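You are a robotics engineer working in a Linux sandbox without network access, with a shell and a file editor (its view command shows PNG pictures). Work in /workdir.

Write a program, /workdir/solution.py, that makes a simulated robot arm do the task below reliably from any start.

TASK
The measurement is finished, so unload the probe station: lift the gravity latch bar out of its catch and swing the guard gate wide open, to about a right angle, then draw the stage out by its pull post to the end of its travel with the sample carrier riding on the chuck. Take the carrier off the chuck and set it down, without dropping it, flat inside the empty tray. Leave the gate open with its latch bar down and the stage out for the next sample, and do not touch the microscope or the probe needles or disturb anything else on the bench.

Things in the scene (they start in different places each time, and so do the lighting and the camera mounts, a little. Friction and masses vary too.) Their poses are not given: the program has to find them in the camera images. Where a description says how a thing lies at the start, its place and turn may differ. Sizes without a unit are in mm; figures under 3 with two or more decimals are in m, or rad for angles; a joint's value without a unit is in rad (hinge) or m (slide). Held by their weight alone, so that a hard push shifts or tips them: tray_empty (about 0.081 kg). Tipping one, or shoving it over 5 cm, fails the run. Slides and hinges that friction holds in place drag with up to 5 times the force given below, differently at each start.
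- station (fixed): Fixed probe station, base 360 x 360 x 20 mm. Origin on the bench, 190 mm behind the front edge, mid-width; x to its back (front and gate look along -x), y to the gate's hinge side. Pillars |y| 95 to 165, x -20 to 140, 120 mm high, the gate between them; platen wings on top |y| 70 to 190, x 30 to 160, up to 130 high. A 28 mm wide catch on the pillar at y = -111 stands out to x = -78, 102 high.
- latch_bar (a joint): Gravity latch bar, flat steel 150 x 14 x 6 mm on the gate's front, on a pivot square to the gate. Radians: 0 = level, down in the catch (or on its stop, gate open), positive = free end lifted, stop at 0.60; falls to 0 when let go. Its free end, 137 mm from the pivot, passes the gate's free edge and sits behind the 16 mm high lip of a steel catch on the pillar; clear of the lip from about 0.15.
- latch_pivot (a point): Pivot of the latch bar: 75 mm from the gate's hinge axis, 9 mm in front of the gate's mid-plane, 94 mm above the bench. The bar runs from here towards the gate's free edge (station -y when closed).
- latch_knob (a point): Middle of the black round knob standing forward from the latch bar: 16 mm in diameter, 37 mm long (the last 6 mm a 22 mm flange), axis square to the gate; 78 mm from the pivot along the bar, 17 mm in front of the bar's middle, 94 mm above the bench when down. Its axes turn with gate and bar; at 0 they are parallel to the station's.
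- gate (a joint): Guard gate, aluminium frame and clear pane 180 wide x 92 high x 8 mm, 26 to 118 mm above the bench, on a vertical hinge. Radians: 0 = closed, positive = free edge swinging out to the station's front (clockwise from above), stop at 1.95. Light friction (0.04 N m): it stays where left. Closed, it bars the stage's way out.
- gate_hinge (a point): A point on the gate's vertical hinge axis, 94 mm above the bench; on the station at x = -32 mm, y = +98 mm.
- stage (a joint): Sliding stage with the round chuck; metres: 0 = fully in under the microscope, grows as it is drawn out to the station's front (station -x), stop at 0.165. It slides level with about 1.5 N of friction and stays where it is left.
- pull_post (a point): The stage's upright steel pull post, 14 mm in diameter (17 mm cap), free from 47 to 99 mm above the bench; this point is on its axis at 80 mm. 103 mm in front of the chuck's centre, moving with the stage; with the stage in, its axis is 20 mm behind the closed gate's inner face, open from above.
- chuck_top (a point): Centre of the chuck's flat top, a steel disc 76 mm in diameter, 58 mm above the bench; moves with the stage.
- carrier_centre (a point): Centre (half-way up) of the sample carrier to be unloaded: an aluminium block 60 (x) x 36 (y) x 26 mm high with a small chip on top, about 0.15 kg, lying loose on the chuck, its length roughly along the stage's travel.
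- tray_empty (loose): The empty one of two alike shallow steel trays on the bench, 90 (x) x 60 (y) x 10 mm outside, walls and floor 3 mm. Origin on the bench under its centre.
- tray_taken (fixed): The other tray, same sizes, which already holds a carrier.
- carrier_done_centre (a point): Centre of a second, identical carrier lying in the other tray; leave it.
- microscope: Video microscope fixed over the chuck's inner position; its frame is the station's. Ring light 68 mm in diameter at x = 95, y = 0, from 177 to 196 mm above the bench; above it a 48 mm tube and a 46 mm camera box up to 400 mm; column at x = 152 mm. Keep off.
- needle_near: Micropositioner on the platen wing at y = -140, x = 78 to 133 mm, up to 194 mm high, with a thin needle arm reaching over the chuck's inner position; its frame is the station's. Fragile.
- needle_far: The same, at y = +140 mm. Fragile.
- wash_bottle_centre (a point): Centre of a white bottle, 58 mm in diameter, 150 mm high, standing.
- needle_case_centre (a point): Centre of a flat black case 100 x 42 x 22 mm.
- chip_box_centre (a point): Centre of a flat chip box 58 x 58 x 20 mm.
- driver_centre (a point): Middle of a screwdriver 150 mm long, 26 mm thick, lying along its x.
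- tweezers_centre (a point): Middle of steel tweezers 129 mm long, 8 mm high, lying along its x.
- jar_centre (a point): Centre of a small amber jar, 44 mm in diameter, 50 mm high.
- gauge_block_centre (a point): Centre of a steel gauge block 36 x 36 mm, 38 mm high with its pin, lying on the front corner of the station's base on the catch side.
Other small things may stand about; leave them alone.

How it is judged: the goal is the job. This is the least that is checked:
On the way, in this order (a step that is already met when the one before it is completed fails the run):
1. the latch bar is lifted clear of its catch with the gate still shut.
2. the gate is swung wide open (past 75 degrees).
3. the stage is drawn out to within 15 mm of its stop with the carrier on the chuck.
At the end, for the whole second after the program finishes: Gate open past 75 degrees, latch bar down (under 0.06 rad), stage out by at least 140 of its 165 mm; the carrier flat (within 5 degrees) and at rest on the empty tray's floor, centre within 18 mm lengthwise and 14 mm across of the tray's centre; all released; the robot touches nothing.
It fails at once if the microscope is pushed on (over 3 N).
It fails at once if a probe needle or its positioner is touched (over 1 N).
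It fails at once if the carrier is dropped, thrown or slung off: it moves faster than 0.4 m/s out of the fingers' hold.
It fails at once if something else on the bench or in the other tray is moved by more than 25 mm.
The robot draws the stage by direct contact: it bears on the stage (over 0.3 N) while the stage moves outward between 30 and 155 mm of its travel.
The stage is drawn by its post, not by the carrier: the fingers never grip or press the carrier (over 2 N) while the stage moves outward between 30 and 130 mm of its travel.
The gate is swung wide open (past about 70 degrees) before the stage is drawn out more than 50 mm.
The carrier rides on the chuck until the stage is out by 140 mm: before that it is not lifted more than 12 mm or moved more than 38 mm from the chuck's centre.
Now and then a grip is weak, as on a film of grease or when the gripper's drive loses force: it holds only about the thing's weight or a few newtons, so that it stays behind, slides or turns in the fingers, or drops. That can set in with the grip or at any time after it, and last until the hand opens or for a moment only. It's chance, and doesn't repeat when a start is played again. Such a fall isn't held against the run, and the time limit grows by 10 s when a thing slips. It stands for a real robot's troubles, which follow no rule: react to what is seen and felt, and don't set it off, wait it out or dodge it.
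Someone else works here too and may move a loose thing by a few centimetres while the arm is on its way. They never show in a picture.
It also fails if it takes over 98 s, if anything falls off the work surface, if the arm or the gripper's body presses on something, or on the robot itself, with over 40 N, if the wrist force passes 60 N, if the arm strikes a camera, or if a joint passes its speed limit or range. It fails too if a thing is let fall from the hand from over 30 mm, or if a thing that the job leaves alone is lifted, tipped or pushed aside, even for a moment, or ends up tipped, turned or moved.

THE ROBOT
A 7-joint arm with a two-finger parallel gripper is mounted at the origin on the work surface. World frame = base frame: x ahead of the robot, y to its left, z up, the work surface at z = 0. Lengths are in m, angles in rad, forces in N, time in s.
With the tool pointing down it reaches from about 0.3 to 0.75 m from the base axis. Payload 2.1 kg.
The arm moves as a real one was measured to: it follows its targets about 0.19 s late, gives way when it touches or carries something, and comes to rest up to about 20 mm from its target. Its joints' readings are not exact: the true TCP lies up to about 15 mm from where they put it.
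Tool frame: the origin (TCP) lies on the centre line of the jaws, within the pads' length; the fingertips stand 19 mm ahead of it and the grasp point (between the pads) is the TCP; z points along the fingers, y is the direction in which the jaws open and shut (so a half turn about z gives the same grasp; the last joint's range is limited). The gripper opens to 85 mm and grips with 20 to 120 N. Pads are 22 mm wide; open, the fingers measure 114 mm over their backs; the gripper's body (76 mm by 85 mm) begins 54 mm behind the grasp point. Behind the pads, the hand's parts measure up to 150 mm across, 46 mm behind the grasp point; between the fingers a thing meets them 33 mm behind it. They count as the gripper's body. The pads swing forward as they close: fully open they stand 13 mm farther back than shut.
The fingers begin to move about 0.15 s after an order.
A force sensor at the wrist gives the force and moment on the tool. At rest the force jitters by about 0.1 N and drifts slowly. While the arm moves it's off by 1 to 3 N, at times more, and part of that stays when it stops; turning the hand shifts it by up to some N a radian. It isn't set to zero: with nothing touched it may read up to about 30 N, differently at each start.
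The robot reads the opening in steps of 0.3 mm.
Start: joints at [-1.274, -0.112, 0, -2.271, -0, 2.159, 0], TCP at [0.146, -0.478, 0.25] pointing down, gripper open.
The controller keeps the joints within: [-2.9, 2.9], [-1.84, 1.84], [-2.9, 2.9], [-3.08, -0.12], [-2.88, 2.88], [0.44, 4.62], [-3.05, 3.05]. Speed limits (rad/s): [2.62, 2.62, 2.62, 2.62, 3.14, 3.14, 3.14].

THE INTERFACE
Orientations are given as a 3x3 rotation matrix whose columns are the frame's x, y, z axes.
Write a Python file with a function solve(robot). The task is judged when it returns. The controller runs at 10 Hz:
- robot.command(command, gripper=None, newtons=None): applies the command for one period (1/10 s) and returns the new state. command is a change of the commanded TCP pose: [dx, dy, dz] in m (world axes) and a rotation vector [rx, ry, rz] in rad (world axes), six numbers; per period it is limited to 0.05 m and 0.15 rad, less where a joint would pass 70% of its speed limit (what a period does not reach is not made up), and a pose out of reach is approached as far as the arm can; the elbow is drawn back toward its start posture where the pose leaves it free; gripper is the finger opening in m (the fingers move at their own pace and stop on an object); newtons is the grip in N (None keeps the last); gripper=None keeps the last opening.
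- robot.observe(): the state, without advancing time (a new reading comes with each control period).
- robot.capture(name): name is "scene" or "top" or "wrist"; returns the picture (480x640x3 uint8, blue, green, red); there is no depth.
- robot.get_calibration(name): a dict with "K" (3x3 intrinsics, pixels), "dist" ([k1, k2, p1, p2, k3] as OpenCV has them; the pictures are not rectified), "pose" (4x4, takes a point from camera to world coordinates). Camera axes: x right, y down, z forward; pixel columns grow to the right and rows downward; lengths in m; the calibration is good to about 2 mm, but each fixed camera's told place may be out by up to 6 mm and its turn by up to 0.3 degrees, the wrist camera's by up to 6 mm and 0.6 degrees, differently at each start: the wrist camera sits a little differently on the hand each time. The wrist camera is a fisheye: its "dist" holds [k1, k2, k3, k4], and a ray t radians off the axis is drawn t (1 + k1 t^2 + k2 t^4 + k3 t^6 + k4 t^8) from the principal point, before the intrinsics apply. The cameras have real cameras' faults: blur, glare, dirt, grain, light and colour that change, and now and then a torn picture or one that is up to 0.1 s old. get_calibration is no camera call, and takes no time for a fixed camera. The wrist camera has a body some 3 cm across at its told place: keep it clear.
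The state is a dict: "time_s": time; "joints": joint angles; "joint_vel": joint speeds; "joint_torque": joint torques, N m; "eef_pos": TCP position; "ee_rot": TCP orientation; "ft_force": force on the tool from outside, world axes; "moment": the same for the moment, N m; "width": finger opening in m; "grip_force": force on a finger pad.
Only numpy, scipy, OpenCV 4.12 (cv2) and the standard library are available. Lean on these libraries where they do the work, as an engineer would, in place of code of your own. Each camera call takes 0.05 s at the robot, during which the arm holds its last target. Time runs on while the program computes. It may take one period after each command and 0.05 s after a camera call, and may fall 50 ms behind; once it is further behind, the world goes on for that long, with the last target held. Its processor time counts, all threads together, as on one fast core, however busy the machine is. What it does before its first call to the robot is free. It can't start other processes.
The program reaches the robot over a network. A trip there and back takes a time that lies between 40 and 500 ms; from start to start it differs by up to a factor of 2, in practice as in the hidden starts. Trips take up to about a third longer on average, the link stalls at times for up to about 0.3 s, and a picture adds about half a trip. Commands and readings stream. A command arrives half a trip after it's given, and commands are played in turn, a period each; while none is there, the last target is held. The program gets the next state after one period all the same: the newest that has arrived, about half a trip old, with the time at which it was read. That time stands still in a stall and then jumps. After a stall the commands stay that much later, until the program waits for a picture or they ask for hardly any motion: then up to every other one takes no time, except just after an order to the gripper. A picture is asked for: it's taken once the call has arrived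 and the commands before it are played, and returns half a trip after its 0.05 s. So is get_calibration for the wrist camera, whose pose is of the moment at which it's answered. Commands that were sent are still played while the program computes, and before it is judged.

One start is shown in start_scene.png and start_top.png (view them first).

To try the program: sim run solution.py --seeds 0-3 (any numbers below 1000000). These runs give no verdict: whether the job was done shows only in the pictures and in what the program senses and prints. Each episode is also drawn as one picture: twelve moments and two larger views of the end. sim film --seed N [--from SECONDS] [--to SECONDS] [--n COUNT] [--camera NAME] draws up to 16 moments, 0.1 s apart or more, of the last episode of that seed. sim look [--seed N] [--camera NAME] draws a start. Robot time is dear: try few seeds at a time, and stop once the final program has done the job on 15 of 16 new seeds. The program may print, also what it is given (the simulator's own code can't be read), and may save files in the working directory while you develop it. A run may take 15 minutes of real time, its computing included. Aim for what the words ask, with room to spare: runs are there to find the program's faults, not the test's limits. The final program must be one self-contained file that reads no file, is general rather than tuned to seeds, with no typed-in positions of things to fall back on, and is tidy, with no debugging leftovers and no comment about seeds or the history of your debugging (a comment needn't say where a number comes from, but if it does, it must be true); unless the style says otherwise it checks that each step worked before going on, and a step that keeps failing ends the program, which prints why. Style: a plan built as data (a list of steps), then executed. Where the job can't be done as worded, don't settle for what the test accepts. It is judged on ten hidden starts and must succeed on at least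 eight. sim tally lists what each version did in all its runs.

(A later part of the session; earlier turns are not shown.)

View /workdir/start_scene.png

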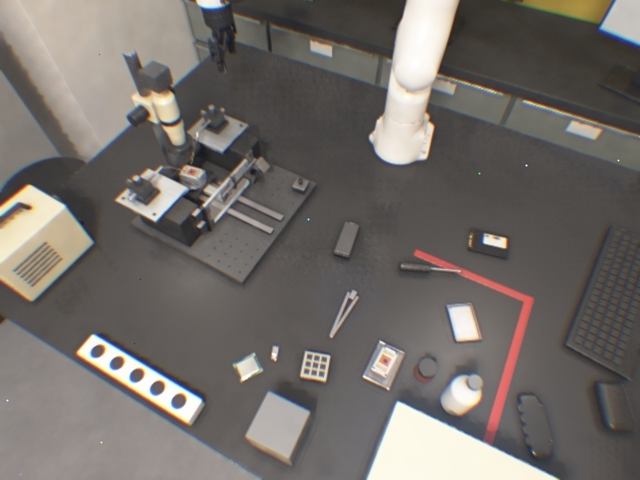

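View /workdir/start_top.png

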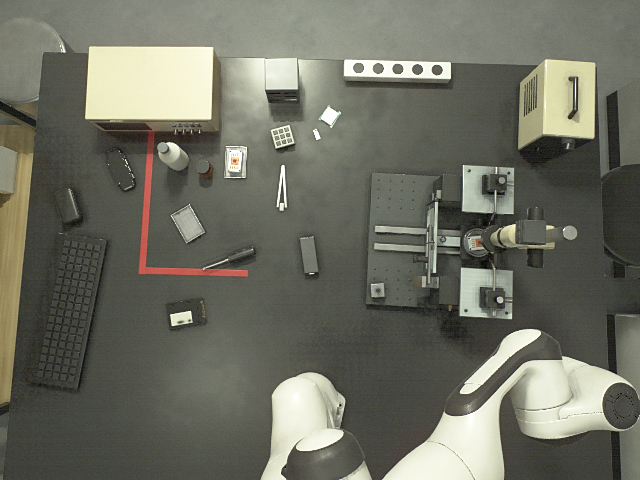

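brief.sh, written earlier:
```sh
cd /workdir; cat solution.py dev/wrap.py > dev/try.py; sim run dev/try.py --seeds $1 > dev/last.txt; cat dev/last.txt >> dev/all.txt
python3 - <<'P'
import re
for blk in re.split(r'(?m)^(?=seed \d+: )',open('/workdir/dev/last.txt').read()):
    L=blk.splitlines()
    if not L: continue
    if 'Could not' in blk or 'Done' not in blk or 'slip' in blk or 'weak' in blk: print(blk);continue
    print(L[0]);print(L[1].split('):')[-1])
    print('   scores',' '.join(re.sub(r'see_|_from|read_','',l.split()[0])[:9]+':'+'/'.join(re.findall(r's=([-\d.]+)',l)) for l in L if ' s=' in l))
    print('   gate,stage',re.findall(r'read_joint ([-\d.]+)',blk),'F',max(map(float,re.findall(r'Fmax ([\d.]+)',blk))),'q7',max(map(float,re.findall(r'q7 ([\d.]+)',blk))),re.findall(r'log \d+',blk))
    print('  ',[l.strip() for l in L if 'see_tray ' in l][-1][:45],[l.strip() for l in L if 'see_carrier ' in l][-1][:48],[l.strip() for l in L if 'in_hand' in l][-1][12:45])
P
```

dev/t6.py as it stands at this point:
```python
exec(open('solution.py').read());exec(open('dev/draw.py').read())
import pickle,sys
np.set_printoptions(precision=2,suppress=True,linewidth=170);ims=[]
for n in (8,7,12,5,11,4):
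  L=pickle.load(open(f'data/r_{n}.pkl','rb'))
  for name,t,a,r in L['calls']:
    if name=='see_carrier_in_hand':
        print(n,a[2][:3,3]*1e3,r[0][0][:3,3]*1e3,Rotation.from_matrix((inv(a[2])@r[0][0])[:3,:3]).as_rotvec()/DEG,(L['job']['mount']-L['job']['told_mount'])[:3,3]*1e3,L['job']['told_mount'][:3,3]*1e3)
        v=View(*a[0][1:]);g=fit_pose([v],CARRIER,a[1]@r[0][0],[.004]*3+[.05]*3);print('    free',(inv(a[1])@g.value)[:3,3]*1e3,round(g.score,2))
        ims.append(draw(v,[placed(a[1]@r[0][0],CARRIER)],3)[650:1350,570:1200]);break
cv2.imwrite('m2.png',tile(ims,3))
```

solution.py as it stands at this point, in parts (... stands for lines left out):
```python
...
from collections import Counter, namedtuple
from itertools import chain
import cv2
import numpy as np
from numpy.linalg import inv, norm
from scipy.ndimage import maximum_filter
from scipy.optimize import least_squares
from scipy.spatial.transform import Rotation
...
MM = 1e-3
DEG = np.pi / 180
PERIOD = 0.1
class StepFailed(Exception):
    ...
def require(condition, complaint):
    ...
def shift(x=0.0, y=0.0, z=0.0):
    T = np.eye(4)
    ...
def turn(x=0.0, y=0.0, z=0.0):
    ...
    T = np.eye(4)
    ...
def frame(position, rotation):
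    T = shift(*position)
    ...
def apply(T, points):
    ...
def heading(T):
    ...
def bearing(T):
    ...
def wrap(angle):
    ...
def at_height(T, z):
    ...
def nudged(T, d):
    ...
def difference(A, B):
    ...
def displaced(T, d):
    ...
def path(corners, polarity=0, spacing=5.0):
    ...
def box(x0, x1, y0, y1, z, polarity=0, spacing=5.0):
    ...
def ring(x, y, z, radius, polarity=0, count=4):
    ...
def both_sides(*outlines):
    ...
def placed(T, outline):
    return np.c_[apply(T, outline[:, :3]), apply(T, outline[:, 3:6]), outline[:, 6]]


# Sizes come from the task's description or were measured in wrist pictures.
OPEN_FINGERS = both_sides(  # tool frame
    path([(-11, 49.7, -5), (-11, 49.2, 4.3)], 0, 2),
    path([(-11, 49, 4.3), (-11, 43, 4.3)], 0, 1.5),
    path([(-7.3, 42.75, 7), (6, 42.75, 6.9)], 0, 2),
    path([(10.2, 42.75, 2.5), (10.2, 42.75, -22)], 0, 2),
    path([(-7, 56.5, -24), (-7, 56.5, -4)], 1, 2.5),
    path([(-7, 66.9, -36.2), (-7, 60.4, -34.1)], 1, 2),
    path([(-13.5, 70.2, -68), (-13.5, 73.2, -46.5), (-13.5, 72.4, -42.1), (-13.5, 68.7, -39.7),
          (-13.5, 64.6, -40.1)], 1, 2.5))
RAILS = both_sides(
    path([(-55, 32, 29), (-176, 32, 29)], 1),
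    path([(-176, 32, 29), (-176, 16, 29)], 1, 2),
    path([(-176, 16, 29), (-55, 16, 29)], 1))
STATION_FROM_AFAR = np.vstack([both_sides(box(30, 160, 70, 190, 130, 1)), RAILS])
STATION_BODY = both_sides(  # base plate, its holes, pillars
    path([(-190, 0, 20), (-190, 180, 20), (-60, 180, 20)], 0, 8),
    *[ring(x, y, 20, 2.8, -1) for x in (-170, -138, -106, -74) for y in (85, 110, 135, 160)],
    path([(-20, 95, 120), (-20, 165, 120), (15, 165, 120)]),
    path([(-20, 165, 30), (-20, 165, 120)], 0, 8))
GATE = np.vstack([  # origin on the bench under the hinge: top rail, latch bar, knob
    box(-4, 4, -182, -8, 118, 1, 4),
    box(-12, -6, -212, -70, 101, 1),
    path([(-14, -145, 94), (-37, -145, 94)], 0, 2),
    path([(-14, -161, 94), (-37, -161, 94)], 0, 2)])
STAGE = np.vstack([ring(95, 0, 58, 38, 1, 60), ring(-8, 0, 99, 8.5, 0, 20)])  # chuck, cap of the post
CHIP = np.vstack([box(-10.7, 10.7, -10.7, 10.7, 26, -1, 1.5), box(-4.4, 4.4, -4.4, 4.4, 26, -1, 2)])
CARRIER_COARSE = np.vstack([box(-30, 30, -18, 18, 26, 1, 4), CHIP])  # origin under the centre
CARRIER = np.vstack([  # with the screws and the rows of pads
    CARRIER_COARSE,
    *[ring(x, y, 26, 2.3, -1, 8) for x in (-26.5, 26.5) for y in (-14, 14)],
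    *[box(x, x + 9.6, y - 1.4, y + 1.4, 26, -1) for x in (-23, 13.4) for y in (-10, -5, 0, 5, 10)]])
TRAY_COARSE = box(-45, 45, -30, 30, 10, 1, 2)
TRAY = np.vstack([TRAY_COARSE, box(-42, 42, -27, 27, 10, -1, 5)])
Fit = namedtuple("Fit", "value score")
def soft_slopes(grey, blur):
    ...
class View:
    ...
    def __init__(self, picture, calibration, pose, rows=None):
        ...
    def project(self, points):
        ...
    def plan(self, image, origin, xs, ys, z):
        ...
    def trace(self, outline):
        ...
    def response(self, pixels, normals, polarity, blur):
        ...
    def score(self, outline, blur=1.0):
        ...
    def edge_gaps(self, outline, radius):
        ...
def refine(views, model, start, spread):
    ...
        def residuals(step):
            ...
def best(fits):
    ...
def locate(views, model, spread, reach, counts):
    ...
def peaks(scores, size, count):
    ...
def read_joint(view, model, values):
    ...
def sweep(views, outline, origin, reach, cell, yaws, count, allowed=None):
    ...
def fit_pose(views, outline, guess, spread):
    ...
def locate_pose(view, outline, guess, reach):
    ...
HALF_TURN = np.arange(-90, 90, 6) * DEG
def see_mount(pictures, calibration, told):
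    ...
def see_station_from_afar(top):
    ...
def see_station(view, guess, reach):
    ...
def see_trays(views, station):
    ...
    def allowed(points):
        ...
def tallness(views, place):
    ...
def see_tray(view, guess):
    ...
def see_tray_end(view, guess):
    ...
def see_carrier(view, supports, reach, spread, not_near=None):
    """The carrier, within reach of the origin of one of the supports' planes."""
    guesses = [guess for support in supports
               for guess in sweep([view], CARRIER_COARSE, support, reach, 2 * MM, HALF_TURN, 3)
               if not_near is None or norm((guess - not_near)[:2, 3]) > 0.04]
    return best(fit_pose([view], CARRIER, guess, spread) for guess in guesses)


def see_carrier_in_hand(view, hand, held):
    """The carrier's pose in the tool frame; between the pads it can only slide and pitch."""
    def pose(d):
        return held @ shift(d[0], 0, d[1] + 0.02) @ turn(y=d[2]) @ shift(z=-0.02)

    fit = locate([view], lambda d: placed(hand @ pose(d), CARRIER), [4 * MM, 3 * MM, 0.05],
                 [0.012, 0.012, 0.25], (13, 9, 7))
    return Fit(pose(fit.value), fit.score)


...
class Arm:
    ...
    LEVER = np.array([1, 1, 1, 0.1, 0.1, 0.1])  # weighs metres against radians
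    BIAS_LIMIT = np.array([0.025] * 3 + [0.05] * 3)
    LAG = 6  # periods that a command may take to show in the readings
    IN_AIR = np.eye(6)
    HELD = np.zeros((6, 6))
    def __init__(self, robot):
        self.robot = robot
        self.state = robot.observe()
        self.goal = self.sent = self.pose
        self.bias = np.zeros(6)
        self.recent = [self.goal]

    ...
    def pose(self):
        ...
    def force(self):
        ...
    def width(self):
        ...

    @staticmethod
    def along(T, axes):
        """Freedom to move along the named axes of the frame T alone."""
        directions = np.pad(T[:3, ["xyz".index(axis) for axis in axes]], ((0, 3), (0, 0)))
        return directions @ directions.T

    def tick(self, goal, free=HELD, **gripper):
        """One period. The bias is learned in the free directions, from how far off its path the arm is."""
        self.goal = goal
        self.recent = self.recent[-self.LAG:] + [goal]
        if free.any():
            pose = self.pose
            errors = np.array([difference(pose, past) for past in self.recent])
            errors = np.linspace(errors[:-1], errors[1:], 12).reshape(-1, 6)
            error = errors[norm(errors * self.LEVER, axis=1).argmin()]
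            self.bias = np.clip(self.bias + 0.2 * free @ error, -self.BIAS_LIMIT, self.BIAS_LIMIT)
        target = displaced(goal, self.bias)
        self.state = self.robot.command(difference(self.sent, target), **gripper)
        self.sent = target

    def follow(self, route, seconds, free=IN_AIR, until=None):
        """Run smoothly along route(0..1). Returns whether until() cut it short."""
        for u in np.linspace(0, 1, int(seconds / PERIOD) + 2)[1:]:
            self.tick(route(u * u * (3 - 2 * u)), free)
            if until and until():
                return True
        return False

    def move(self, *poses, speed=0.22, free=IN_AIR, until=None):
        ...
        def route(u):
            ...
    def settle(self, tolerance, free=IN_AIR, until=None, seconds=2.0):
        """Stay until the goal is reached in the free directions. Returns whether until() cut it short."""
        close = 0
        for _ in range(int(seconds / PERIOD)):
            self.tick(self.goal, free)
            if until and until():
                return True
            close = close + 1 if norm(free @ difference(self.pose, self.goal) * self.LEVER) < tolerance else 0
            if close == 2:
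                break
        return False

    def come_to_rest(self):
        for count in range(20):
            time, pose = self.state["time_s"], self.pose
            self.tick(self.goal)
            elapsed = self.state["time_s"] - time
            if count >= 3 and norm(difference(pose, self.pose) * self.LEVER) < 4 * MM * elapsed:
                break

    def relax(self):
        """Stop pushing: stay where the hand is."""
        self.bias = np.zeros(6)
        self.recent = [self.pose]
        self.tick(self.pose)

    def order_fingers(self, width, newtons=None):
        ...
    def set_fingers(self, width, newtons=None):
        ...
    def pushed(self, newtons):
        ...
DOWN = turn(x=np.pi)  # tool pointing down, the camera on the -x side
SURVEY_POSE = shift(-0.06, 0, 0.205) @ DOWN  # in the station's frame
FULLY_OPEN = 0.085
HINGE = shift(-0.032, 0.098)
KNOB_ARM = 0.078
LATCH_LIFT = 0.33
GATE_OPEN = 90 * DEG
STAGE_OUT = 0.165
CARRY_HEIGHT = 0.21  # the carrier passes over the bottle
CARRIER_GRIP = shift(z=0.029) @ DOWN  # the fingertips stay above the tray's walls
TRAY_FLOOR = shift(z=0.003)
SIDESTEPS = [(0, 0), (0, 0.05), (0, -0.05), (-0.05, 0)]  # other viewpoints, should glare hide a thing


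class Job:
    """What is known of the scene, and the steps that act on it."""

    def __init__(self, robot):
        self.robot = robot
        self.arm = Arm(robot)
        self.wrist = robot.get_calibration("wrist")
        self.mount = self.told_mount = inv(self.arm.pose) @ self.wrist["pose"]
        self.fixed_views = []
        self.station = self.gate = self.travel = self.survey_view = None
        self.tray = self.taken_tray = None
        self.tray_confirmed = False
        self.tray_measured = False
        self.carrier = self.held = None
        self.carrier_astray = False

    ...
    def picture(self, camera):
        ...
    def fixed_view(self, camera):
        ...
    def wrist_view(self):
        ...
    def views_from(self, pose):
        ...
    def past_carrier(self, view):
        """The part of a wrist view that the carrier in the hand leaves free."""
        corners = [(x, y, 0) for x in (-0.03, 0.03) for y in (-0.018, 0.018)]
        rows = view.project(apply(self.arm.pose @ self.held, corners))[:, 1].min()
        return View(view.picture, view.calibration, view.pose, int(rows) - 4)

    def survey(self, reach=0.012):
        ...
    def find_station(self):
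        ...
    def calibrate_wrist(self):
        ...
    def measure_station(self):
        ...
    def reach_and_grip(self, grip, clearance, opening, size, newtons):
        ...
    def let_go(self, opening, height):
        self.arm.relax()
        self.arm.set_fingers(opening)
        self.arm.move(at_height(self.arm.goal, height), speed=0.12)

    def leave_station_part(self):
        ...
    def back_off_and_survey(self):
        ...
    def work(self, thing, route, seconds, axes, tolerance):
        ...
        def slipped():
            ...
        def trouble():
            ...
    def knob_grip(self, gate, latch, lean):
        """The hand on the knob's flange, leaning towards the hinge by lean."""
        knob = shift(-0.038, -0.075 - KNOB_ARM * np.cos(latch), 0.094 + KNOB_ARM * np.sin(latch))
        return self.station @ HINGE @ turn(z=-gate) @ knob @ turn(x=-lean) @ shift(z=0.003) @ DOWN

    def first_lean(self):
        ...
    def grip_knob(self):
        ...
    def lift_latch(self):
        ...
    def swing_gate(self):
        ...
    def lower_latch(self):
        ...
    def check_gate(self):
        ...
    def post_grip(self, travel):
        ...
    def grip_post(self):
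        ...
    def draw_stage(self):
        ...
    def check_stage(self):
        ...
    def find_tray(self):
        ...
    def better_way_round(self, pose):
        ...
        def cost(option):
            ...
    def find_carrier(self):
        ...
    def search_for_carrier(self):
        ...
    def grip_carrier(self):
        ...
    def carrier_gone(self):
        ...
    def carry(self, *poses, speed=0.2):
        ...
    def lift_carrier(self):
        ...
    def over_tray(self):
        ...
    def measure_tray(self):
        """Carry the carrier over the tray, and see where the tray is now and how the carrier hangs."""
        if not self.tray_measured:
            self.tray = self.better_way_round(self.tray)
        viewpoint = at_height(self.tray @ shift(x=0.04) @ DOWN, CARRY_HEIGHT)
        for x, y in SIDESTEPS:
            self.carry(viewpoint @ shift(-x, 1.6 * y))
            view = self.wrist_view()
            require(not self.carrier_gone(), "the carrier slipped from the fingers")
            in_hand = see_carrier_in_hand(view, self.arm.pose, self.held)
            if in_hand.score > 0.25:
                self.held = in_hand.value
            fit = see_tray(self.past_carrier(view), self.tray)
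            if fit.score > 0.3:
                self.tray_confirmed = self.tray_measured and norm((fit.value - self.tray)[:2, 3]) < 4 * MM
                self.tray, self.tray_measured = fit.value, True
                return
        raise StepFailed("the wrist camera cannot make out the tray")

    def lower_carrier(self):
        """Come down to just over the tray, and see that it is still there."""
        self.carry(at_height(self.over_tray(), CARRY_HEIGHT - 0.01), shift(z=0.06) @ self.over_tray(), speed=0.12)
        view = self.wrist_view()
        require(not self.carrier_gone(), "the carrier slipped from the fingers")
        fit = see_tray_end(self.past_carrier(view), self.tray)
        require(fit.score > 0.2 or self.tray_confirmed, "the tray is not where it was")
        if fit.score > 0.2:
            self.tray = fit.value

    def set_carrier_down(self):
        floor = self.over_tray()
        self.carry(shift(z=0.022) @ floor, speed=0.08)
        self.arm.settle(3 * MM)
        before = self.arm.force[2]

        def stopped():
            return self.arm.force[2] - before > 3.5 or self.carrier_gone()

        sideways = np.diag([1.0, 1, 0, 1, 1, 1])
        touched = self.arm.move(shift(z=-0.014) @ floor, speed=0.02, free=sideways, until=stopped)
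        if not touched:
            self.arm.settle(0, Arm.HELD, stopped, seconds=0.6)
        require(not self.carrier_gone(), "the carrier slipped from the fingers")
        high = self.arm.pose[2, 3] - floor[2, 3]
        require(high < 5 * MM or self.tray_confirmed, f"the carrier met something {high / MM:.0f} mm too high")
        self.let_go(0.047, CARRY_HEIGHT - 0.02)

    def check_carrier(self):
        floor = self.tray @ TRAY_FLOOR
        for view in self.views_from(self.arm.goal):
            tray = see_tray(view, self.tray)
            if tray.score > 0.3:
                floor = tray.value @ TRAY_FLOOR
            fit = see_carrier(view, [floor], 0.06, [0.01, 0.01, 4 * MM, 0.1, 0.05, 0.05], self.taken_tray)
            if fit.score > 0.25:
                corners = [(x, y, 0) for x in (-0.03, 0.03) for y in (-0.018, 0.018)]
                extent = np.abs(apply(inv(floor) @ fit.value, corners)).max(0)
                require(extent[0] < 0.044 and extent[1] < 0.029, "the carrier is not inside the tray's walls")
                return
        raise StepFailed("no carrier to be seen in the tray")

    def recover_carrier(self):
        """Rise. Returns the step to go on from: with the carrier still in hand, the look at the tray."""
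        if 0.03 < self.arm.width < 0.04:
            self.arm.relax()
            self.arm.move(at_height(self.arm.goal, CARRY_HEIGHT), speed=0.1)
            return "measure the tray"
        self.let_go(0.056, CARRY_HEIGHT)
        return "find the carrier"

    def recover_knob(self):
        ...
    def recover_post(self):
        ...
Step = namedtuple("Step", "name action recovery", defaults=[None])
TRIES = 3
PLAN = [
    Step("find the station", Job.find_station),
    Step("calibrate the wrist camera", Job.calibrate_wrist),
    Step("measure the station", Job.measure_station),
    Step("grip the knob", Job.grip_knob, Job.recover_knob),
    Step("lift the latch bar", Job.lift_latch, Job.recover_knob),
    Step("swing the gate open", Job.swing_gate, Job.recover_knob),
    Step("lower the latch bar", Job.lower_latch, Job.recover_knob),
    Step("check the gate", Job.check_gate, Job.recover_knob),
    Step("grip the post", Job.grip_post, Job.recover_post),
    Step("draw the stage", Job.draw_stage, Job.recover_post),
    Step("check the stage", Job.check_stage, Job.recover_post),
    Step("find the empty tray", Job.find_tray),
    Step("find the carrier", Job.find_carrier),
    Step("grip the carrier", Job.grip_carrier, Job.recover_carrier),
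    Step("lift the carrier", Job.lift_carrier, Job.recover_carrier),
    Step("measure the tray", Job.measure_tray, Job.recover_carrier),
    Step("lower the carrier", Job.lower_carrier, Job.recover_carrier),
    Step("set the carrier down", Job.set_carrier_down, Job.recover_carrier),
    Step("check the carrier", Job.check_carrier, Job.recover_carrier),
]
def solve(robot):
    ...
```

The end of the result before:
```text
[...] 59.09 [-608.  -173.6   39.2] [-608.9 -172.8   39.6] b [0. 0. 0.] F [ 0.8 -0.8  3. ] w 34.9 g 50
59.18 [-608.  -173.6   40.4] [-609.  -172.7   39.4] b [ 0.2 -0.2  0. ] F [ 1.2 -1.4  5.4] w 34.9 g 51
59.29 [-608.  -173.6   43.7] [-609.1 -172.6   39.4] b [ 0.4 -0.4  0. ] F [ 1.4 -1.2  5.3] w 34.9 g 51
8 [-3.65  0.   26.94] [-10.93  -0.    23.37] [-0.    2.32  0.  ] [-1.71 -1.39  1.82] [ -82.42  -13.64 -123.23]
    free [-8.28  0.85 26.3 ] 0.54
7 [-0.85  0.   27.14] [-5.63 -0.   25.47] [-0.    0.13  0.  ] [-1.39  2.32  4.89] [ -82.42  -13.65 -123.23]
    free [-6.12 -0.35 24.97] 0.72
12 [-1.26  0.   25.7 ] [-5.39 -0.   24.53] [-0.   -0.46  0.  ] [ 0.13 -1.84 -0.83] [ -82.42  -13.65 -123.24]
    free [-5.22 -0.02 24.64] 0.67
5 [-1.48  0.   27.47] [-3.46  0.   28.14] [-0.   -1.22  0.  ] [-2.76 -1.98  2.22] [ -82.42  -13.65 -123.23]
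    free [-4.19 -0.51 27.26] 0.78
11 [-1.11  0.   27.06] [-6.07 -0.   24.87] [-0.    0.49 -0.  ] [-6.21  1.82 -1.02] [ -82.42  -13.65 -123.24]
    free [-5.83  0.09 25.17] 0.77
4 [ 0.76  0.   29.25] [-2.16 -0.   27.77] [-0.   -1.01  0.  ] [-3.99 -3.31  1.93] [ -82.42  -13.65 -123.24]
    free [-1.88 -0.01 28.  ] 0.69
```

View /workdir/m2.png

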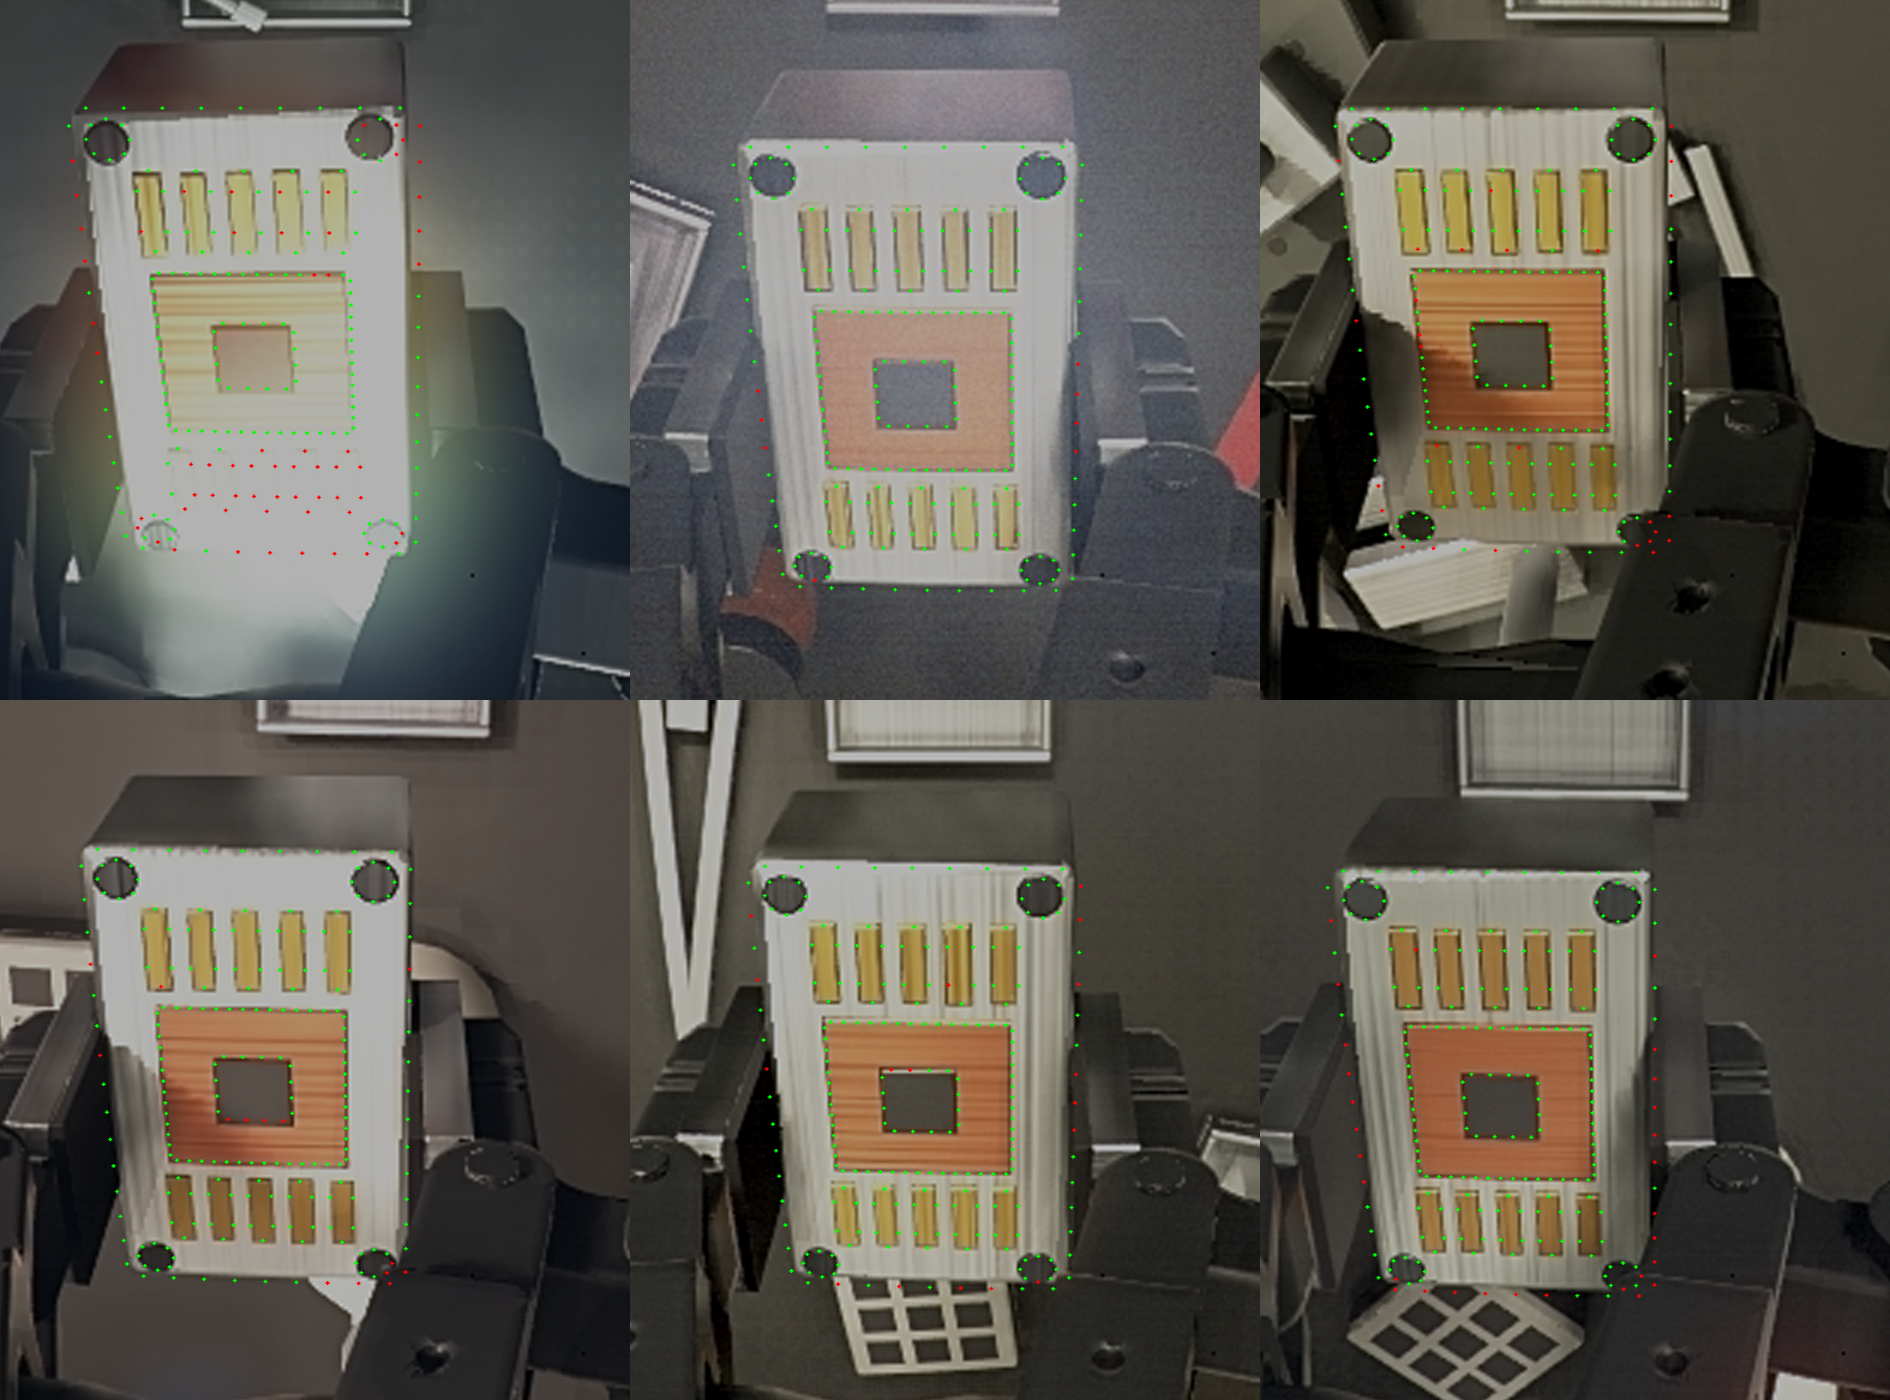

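```bash
cd /workdir; cat > dev/p4.py <<'E'
s=open('solution.py').read()
def r(a,b):
    global s
    assert s.count(a)==1,(s.count(a),a);s=s.replace(a,b)
a=s.index('    def tick(self');b=s.index('    def follow(')
s=s[:a]+'''    def tick(self, goal, free=HELD, **gripper):
        """One period. In the free directions, a PI loop steers the arm back onto its recent path."""
        self.goal = goal
        self.recent = self.recent[-self.LAG:] + [goal]
        if free.any() and self.fresh:
            pose = self.pose
            errors = np.array([difference(pose, past) for past in self.recent])
            errors = np.linspace(errors[:-1], errors[1:], 12).reshape(-1, 6)
            nearest = errors[norm(errors * self.LEVER, axis=1).argmin()]
            self.error = np.clip(free @ nearest, -self.BIAS_LIMIT / 2, self.BIAS_LIMIT / 2)
            self.bias = np.clip(self.bias + 0.16 * self.error, -self.BIAS_LIMIT, self.BIAS_LIMIT)
        target = displaced(goal, self.bias + 0.6 * self.error)
        state = self.robot.command(difference(self.sent, target), **gripper)
        self.fresh = state["time_s"] > self.state["time_s"]
        self.state, self.sent = state, target

'''+s[b:]
r('''        self.bias = np.zeros(6)
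        self.recent = [self.goal]
''','''        self.bias = self.error = np.zeros(6)
        self.recent = [self.goal]
        self.fresh = True  # whether the last period brought a new reading
''')
r('''        self.bias = np.zeros(6)
        self.recent = [self.pose]''','''        self.bias = self.error = np.zeros(6)
        self.recent = [self.pose]''')
r('''        close = 0
        for _ in range(int(seconds / PERIOD)):
            self.tick(self.goal, free)
            if until and until():
                return True
            close = close + 1 if norm(free @ difference(self.pose, self.goal) * self.LEVER) < tolerance else 0
            if close == 2:
                break
''','''        for _ in range(int(seconds / PERIOD)):
            before = self.pose
            self.tick(self.goal, free)
            if until and until():
                return True
            error = difference(self.pose, self.goal)
            coming = error - 4 * difference(before, self.pose)
            if self.fresh and all(norm(free @ e * self.LEVER) < tolerance for e in (error, coming)):
                break
''')
r('''            time, pose = self.state["time_s"], self.pose
            self.tick(self.goal)
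            elapsed = self.state["time_s"] - time
            if count >= 3 and norm(difference(pose, self.pose) * self.LEVER) < 4 * MM * elapsed:
''','''            before = self.pose
            self.tick(self.goal)
            if count >= 3 and self.fresh and norm(difference(before, self.pose) * self.LEVER) < 0.4 * MM:
''')
r('''        return held @ shift(d[0], 0, d[1] + 0.02) @ turn(y=d[2]) @ shift(z=-0.02)

    fit = locate([view], lambda d: placed(hand @ pose(d), CARRIER), [4 * MM, 3 * MM, 0.05],
                 [0.012, 0.012, 0.25], (13, 9, 7))
''','''        x, z, pitch, y, yaw = d
        return held @ shift(x, y, z + 0.02) @ turn(0, pitch, yaw) @ shift(z=-0.02)

    fit = locate([view], lambda d: placed(hand @ pose(d), CARRIER), [4 * MM, 3 * MM, 0.04, MM, 0.01],
                 [0.012, 0.012, 0.25, MM], (13, 9, 7, 3))
''')
r("between the pads it can only slide and pitch.","between the pads it can do little but slide and pitch.")
r("box(-10.7, 10.7, -10.7, 10.7, 26, -1, 1.5), box(-4.4, 4.4, -4.4, 4.4, 26, -1, 2)","box(-10.8, 10.8, -10.8, 10.8, 26, -1, 1.5), box(-4.5, 4.5, -4.5, 4.5, 26, -1, 2)")
r("for x in (-26.5, 26.5) for y in (-14, 14)","for x in (-26.8, 26.8) for y in (-14.1, 14.1)")
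r("box(-30, 30, -18, 18, 26, 1, 4)","box(-29.7, 29.7, -17.7, 17.7, 26, 1, 4)")
r("knob = shift(-0.038,","knob = shift(-0.04,")
r('''        self.tray_confirmed = False
        self.tray_measured = False
''','''        self.tray_sightings = []
''')
r("        if not self.tray_measured:","        if not self.tray_sightings:")
r("if in_hand.score > 0.25:","if in_hand.score > 0.45:")
r('''                self.tray_confirmed = self.tray_measured and norm((fit.value - self.tray)[:2, 3]) < 4 * MM
                self.tray, self.tray_measured = fit.value, True
''','''                self.tray = fit.value
                self.tray_sightings.append(fit.value[:2, 3])
''')
r('''        view = self.wrist_view()
        require(not self.carrier_gone(), "the carrier slipped from the fingers")
        fit = see_tray_end(self.past_carrier(view), self.tray)
        require(fit.score > 0.2 or self.tray_confirmed, "the tray is not where it was")
        if fit.score > 0.2:
            self.tray = fit.value
''','''        self.sight_tray_end()

    def sight_tray_end(self):
        """Correct the tray's pose from close by. Where glare hides it, two like sightings from above do."""
        view = self.wrist_view()
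        require(not self.carrier_gone(), "the carrier slipped from the fingers")
        fit = see_tray_end(self.past_carrier(view), self.tray)
        if fit.score > 0.2:
            self.tray = fit.value
        else:
            sightings = self.tray_sightings
            require(len(sightings) > 1 and norm(sightings[-1] - sightings[-2]) < 5 * MM,
                    "the tray is not where it was")

    def inside_tray(self, carrier):
        corners = apply(inv(self.tray) @ carrier, CARRIER_CORNERS)
        return (np.abs(corners[:, :2]) < (0.044, 0.029)).all()
''')
r('''        high = self.arm.pose[2, 3] - floor[2, 3]
        require(high < 5 * MM or self.tray_confirmed, f"the carrier met something {high / MM:.0f} mm too high")
''','''        self.arm.relax()
        if self.arm.pose[2, 3] - floor[2, 3] > 4 * MM:
            self.sight_tray_end()
            require(self.inside_tray(self.arm.pose @ self.held), "the carrier stands on the tray's wall")
''')
r('''        floor = self.tray @ TRAY_FLOOR
        for view in self.views_from(self.arm.goal):
            tray = see_tray(view, self.tray)
            if tray.score > 0.3:
                floor = tray.value @ TRAY_FLOOR
            fit = see_carrier(view, [floor], 0.06, [0.01, 0.01, 4 * MM, 0.1, 0.05, 0.05], self.taken_tray)
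            if fit.score > 0.25:
                corners = [(x, y, 0) for x in (-0.03, 0.03) for y in (-0.018, 0.018)]
                extent = np.abs(apply(inv(floor) @ fit.value, corners)).max(0)
                require(extent[0] < 0.044 and extent[1] < 0.029, "the carrier is not inside the tray's walls")
''','''        for view in self.views_from(self.arm.goal):
            tray = see_tray(view, self.tray)
            if tray.score > 0.3:
                self.tray = tray.value
            fit = see_carrier(view, [self.tray @ TRAY_FLOOR], 0.06, [0.01, 0.01, 4 * MM, 0.1, 0.05, 0.05],
                              self.taken_tray)
            if fit.score > 0.25:
                require(self.inside_tray(fit.value), "the carrier is not inside the tray's walls")
''')
r('''        corners = [(x, y, 0) for x in (-0.03, 0.03) for y in (-0.018, 0.018)]
        rows = view.project(apply(self.arm.pose @ self.held, corners))[:, 1].min()
''','''        rows = view.project(apply(self.arm.pose @ self.held, CARRIER_CORNERS))[:, 1].min()
''')
r("TRAY_FLOOR = ","CARRIER_CORNERS = [(x, y, 0) for x in (-0.03, 0.03) for y in (-0.018, 0.018)]\nTRAY_FLOOR = ")
r("shift(z=0.029) @ DOWN","shift(z=0.03) @ DOWN")
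open('solution.py','w').write(s)
E
python3 dev/p4.py
cat > dev/t6.py <<'E'
exec(open('solution.py').read());exec(open('dev/draw.py').read())
import pickle,sys,time
np.set_printoptions(precision=1,suppress=True,linewidth=170);ims=[]
for n in range(13):
  L=pickle.load(open(f'data/r_{n}.pkl','rb'))
  for name,t,a,r in L['calls']:
    if name=='see_carrier_in_hand':
        t=time.time();f=see_carrier_in_hand(View(*a[0][1:]),a[1],a[2])
        print(n,a[2][:3,3]*1e3,f.value[:3,3]*1e3,Rotation.from_matrix((inv(a[2])@f.value)[:3,:3]).as_rotvec()/DEG,round(f.score,2),round(time.time()-t,2));break
E
python3 dev/t6.py; bash dev/brief.sh 7-7;  bash dev/brief.sh 12-18
```

```text
0 [-0.4  0.  29.9] [-3.4  0.1 30.2] [ 0.   0.6 -0.1] 0.68 0.05
1 [ 0.7  0.  27.3] [-2.7  0.1 25.7] [0.  0.4 0.4] 0.76 0.06
2 [ 1.2  0.  29. ] [-0.8 -0.1 29.8] [ 0.  -1.2  0.4] 0.69 0.06
3 [ 1.1  0.  27.8] [-1.9  0.1 27.6] [ 0.   0.3 -0. ] 0.65 0.05
4 [ 0.8  0.  29.3] [-1.4  0.2 28.8] [ 0.  -1.5 -0. ] 0.74 0.05
5 [-1.5  0.  27.5] [-4.2 -0.2 27.4] [ 0.  -0.6  0.1] 0.82 0.06
6 [ 0.2  0.  28.1] [-4.8  0.1 26.9] [ 0.  -0.1 -0. ] 0.66 0.05
7 [-0.8  0.  27.1] [-5.1  0.1 26.2] [ 0.   0.2 -0. ] 0.74 0.05
8 [-3.7  0.  26.9] [-7.5  0.7 27.2] [ 0.  -0.4  0.8] 0.58 0.06
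9 [-1.3  0.  28.2] [-3.5  0.4 28.1] [ 0.  -0.   0.1] 0.74 0.07
10 [-1.4  0.  27.5] [-4.5 -0.  27.7] [ 0.  -0.3 -0.1] 0.74 0.05
11 [-1.1  0.  27.1] [-4.9  0.3 26.4] [0.  0.1 0.2] 0.77 0.05
12 [-1.3  0.  25.7] [-5.2  0.1 24.8] [ 0.  -0.6  0.3] 0.68 0.05
seed 7: ran (61.4 s, 1.23 s of it while the program computed)
 {'wrist_N': 11.1, 'joint_speed': 0.34}
   scores station_a:0.92 mount:0.61 station:0.68 joint:0.61 joint:0.54 station:0.58 joint:0.52 joint:0.51 station:0.47 joint:0.54 joint:0.73 trays:0.81/1.65 carrier:0.86 carrier_i:0.57 tray:0.53 tray_end:0.90 tray:0.66 carrier:0.68
   gate,stage ['0.0129', '-0.0015', '1.6345', '-0.0016', '1.6350', '0.1663'] F 16.1 q7 2.77 ['log 13']
   see_tray [397.1 284.3   5.6] 3.3 s=0.66 0.07s see_carrier [401.2 283.8   7. ] 2.5 s=0.68 0.07s in_hand [-3.   0.3 31.6] -0.2 s=0
seed 12: ran (61.29 s, 1.3 s of it while the program computed)
 {'wrist_N': 12.25, 'joint_speed': 0.32}
   scores station_a:0.93 mount:0.77 station:0.68 joint:0.60 joint:0.52 station:0.62 joint:0.55 joint:0.67 station:0.48 joint:0.61 joint:0.77 trays:0.88/1.70 carrier:0.84 carrier_i:0.84 tray:0.83 tray_end:0.94 tray:0.81 carrier:0.84
   gate,stage ['0.0124', '-0.0009', '1.6282', '0.0001', '1.6287', '0.1664'] F 12.5 q7 2.78 ['log 15']
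   see_tray [450.1 459.2   6.7] -4.4 s=0.81 0.07 see_carrier [451.8 457.9   9.6] -4.7 s=0.84 0.07 in_hand [-3.7  0.2 30.2] 0.4 s=0.
seed 13: ran (61.59 s, 1.35 s of it while the program computed)
 {'wrist_N': 10.83, 'joint_speed': 0.31}; upsets: ['tray_empty was moved 32 mm at 48.2 s']
   scores station_a:0.91 mount:0.69 station:0.73 joint:0.76 joint:0.71 station:0.65 joint:0.71 joint:0.71 station:0.54 joint:0.60 joint:0.75 trays:0.92/1.67 carrier:0.85 carrier_i:0.75 tray:0.86 tray_end:0.93 tray:0.86 carrier:0.79
   gate,stage ['0.0073', '0.0002', '1.6253', '0.0002', '1.6273', '0.1653'] F 10.4 q7 2.68 ['log 16']
   see_tray [576.1 374.8   6.8] -7.2 s=0.86 0.07 see_carrier [577.9 373.4   9.1] -7.2 s=0.79 0.06 in_hand [-2.1  0.1 29.5] -0.2 s=0
seed 14: ran (58.5 s, 1.27 s of it while the program computed)
 {'wrist_N': 10.38, 'joint_speed': 0.33}
   scores station_a:0.91 mount:0.72 station:0.67 joint:0.52 joint:0.51 station:0.64 joint:0.49 joint:0.46 station:0.49 joint:0.45 joint:0.67 trays:0.87/1.52 carrier:0.76 carrier_i:0.68 tray:0.83 tray_end:0.92 tray:0.91 carrier:0.77
   gate,stage ['0.0113', '-0.0011', '1.6074', '-0.0020', '1.6070', '0.1665'] F 16.5 q7 2.5 ['log 14']
   see_tray [522.1 154.8   6.3] -0.4 s=0.91 0.07 see_carrier [524.1 153.2   9.2] -1.3 s=0.77 0.06 in_hand [-0.7 -0.1 30.9] 0.4 s=0.
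seed 15: ran (64.26 s, 1.16 s of it while the program computed)
 {'wrist_N': 11.58, 'joint_speed': 0.36}
   scores station_a:0.92 mount:0.71 station:0.70 joint:0.50 joint:0.59 station:0.60 joint:0.52 joint:0.48 station:0.48 joint:0.55 joint:0.72 trays:0.90/1.66 carrier:0.77 carrier_i:0.76 tray:0.74 tray_end:0.93 tray:0.82 carrier:0.85
   gate,stage ['0.0114', '-0.0016', '1.6426', '-0.0014', '1.6432', '0.1663'] F 13.1 q7 2.82 ['log 17']
   see_tray [510.6 313.    5.8] 25.9 s=0.82 0.07 see_carrier [512.6 311.9   8.9] 25.6 s=0.85 0.06 in_hand [-3.7  0.1 29.7] 0.3 s=0.
seed 16: ran (57.66 s, 1.23 s of it while the program computed)
 {'wrist_N': 10.1, 'joint_speed': 0.31}; upsets: ['tray_empty was moved 20 mm at 44.4 s']
   scores station_a:0.86 mount:0.71 station:0.69 joint:0.69 joint:0.56 station:0.63 joint:0.56 joint:0.59 station:0.51 joint:0.55 joint:0.58 trays:0.84/1.54 carrier:0.62 carrier_i:0.76 tray:0.82 tray_end:0.92 tray:0.89 carrier:0.84
   gate,stage ['0.0104', '-0.0014', '1.6259', '-0.0005', '1.6232', '0.1636'] F 10.6 q7 2.56 ['log 18']
   see_tray [529.8 229.3   5.5] 32.7 s=0.89 0.07 see_carrier [532.8 228.1   9.3] 32.3 s=0.84 0.07 in_hand [-2.  -0.5 31.6] -0.1 s=0
seed 17: ran (58.36 s, 1.21 s of it while the program computed)
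 {'wrist_N': 10.45, 'joint_speed': 0.35}
   scores station_a:0.93 mount:0.76 station:0.71 joint:0.66 joint:0.50 station:0.64 joint:0.56 joint:0.50 station:0.48 joint:0.63 joint:0.73 trays:0.89/1.65 carrier:0.82 carrier_i:0.81 tray:0.91 tray_end:0.90 tray:0.87 carrier:0.85
   gate,stage ['0.0149', '-0.0013', '1.6236', '-0.0015', '1.6285', '0.1654'] F 10.8 q7 2.73 ['log 19']
   see_tray [413.8 123.7   4.6] -32.6 s=0.87 0.0 see_carrier [416.4 122.2   8.5] -33.3 s=0.85 0.0 in_hand [-4.1  0.1 29.7] 0.0 s=0.
seed 18: ran (58.02 s, 1.23 s of it while the program computed)
 {'wrist_N': 10.34, 'joint_speed': 0.4}; upsets: ['tray_empty was moved 35 mm at 44.8 s']
   scores station_a:0.91 mount:0.58 station:0.61 joint:0.58 joint:0.68 station:0.54 joint:0.58 joint:0.57 station:0.44 joint:0.49 joint:0.61 trays:0.92/1.69 carrier:0.79 carrier_i:0.72 tray:0.85 tray_end:0.90 tray_end:0.89 tray:0.72 carrier:0.85
   gate,stage ['0.0100', '-0.0002', '1.6173', '0.0001', '1.6161', '0.1659'] F 11.5 q7 2.94 ['log 20']
   see_tray [603.6 201.6   5.5] -33.7 s=0.72 0.0 see_carrier [606.5 198.3   9. ] -33.9 s=0.85 0.0 in_hand [-3.9 -0.2 31.8] 0.1 s=0.
```

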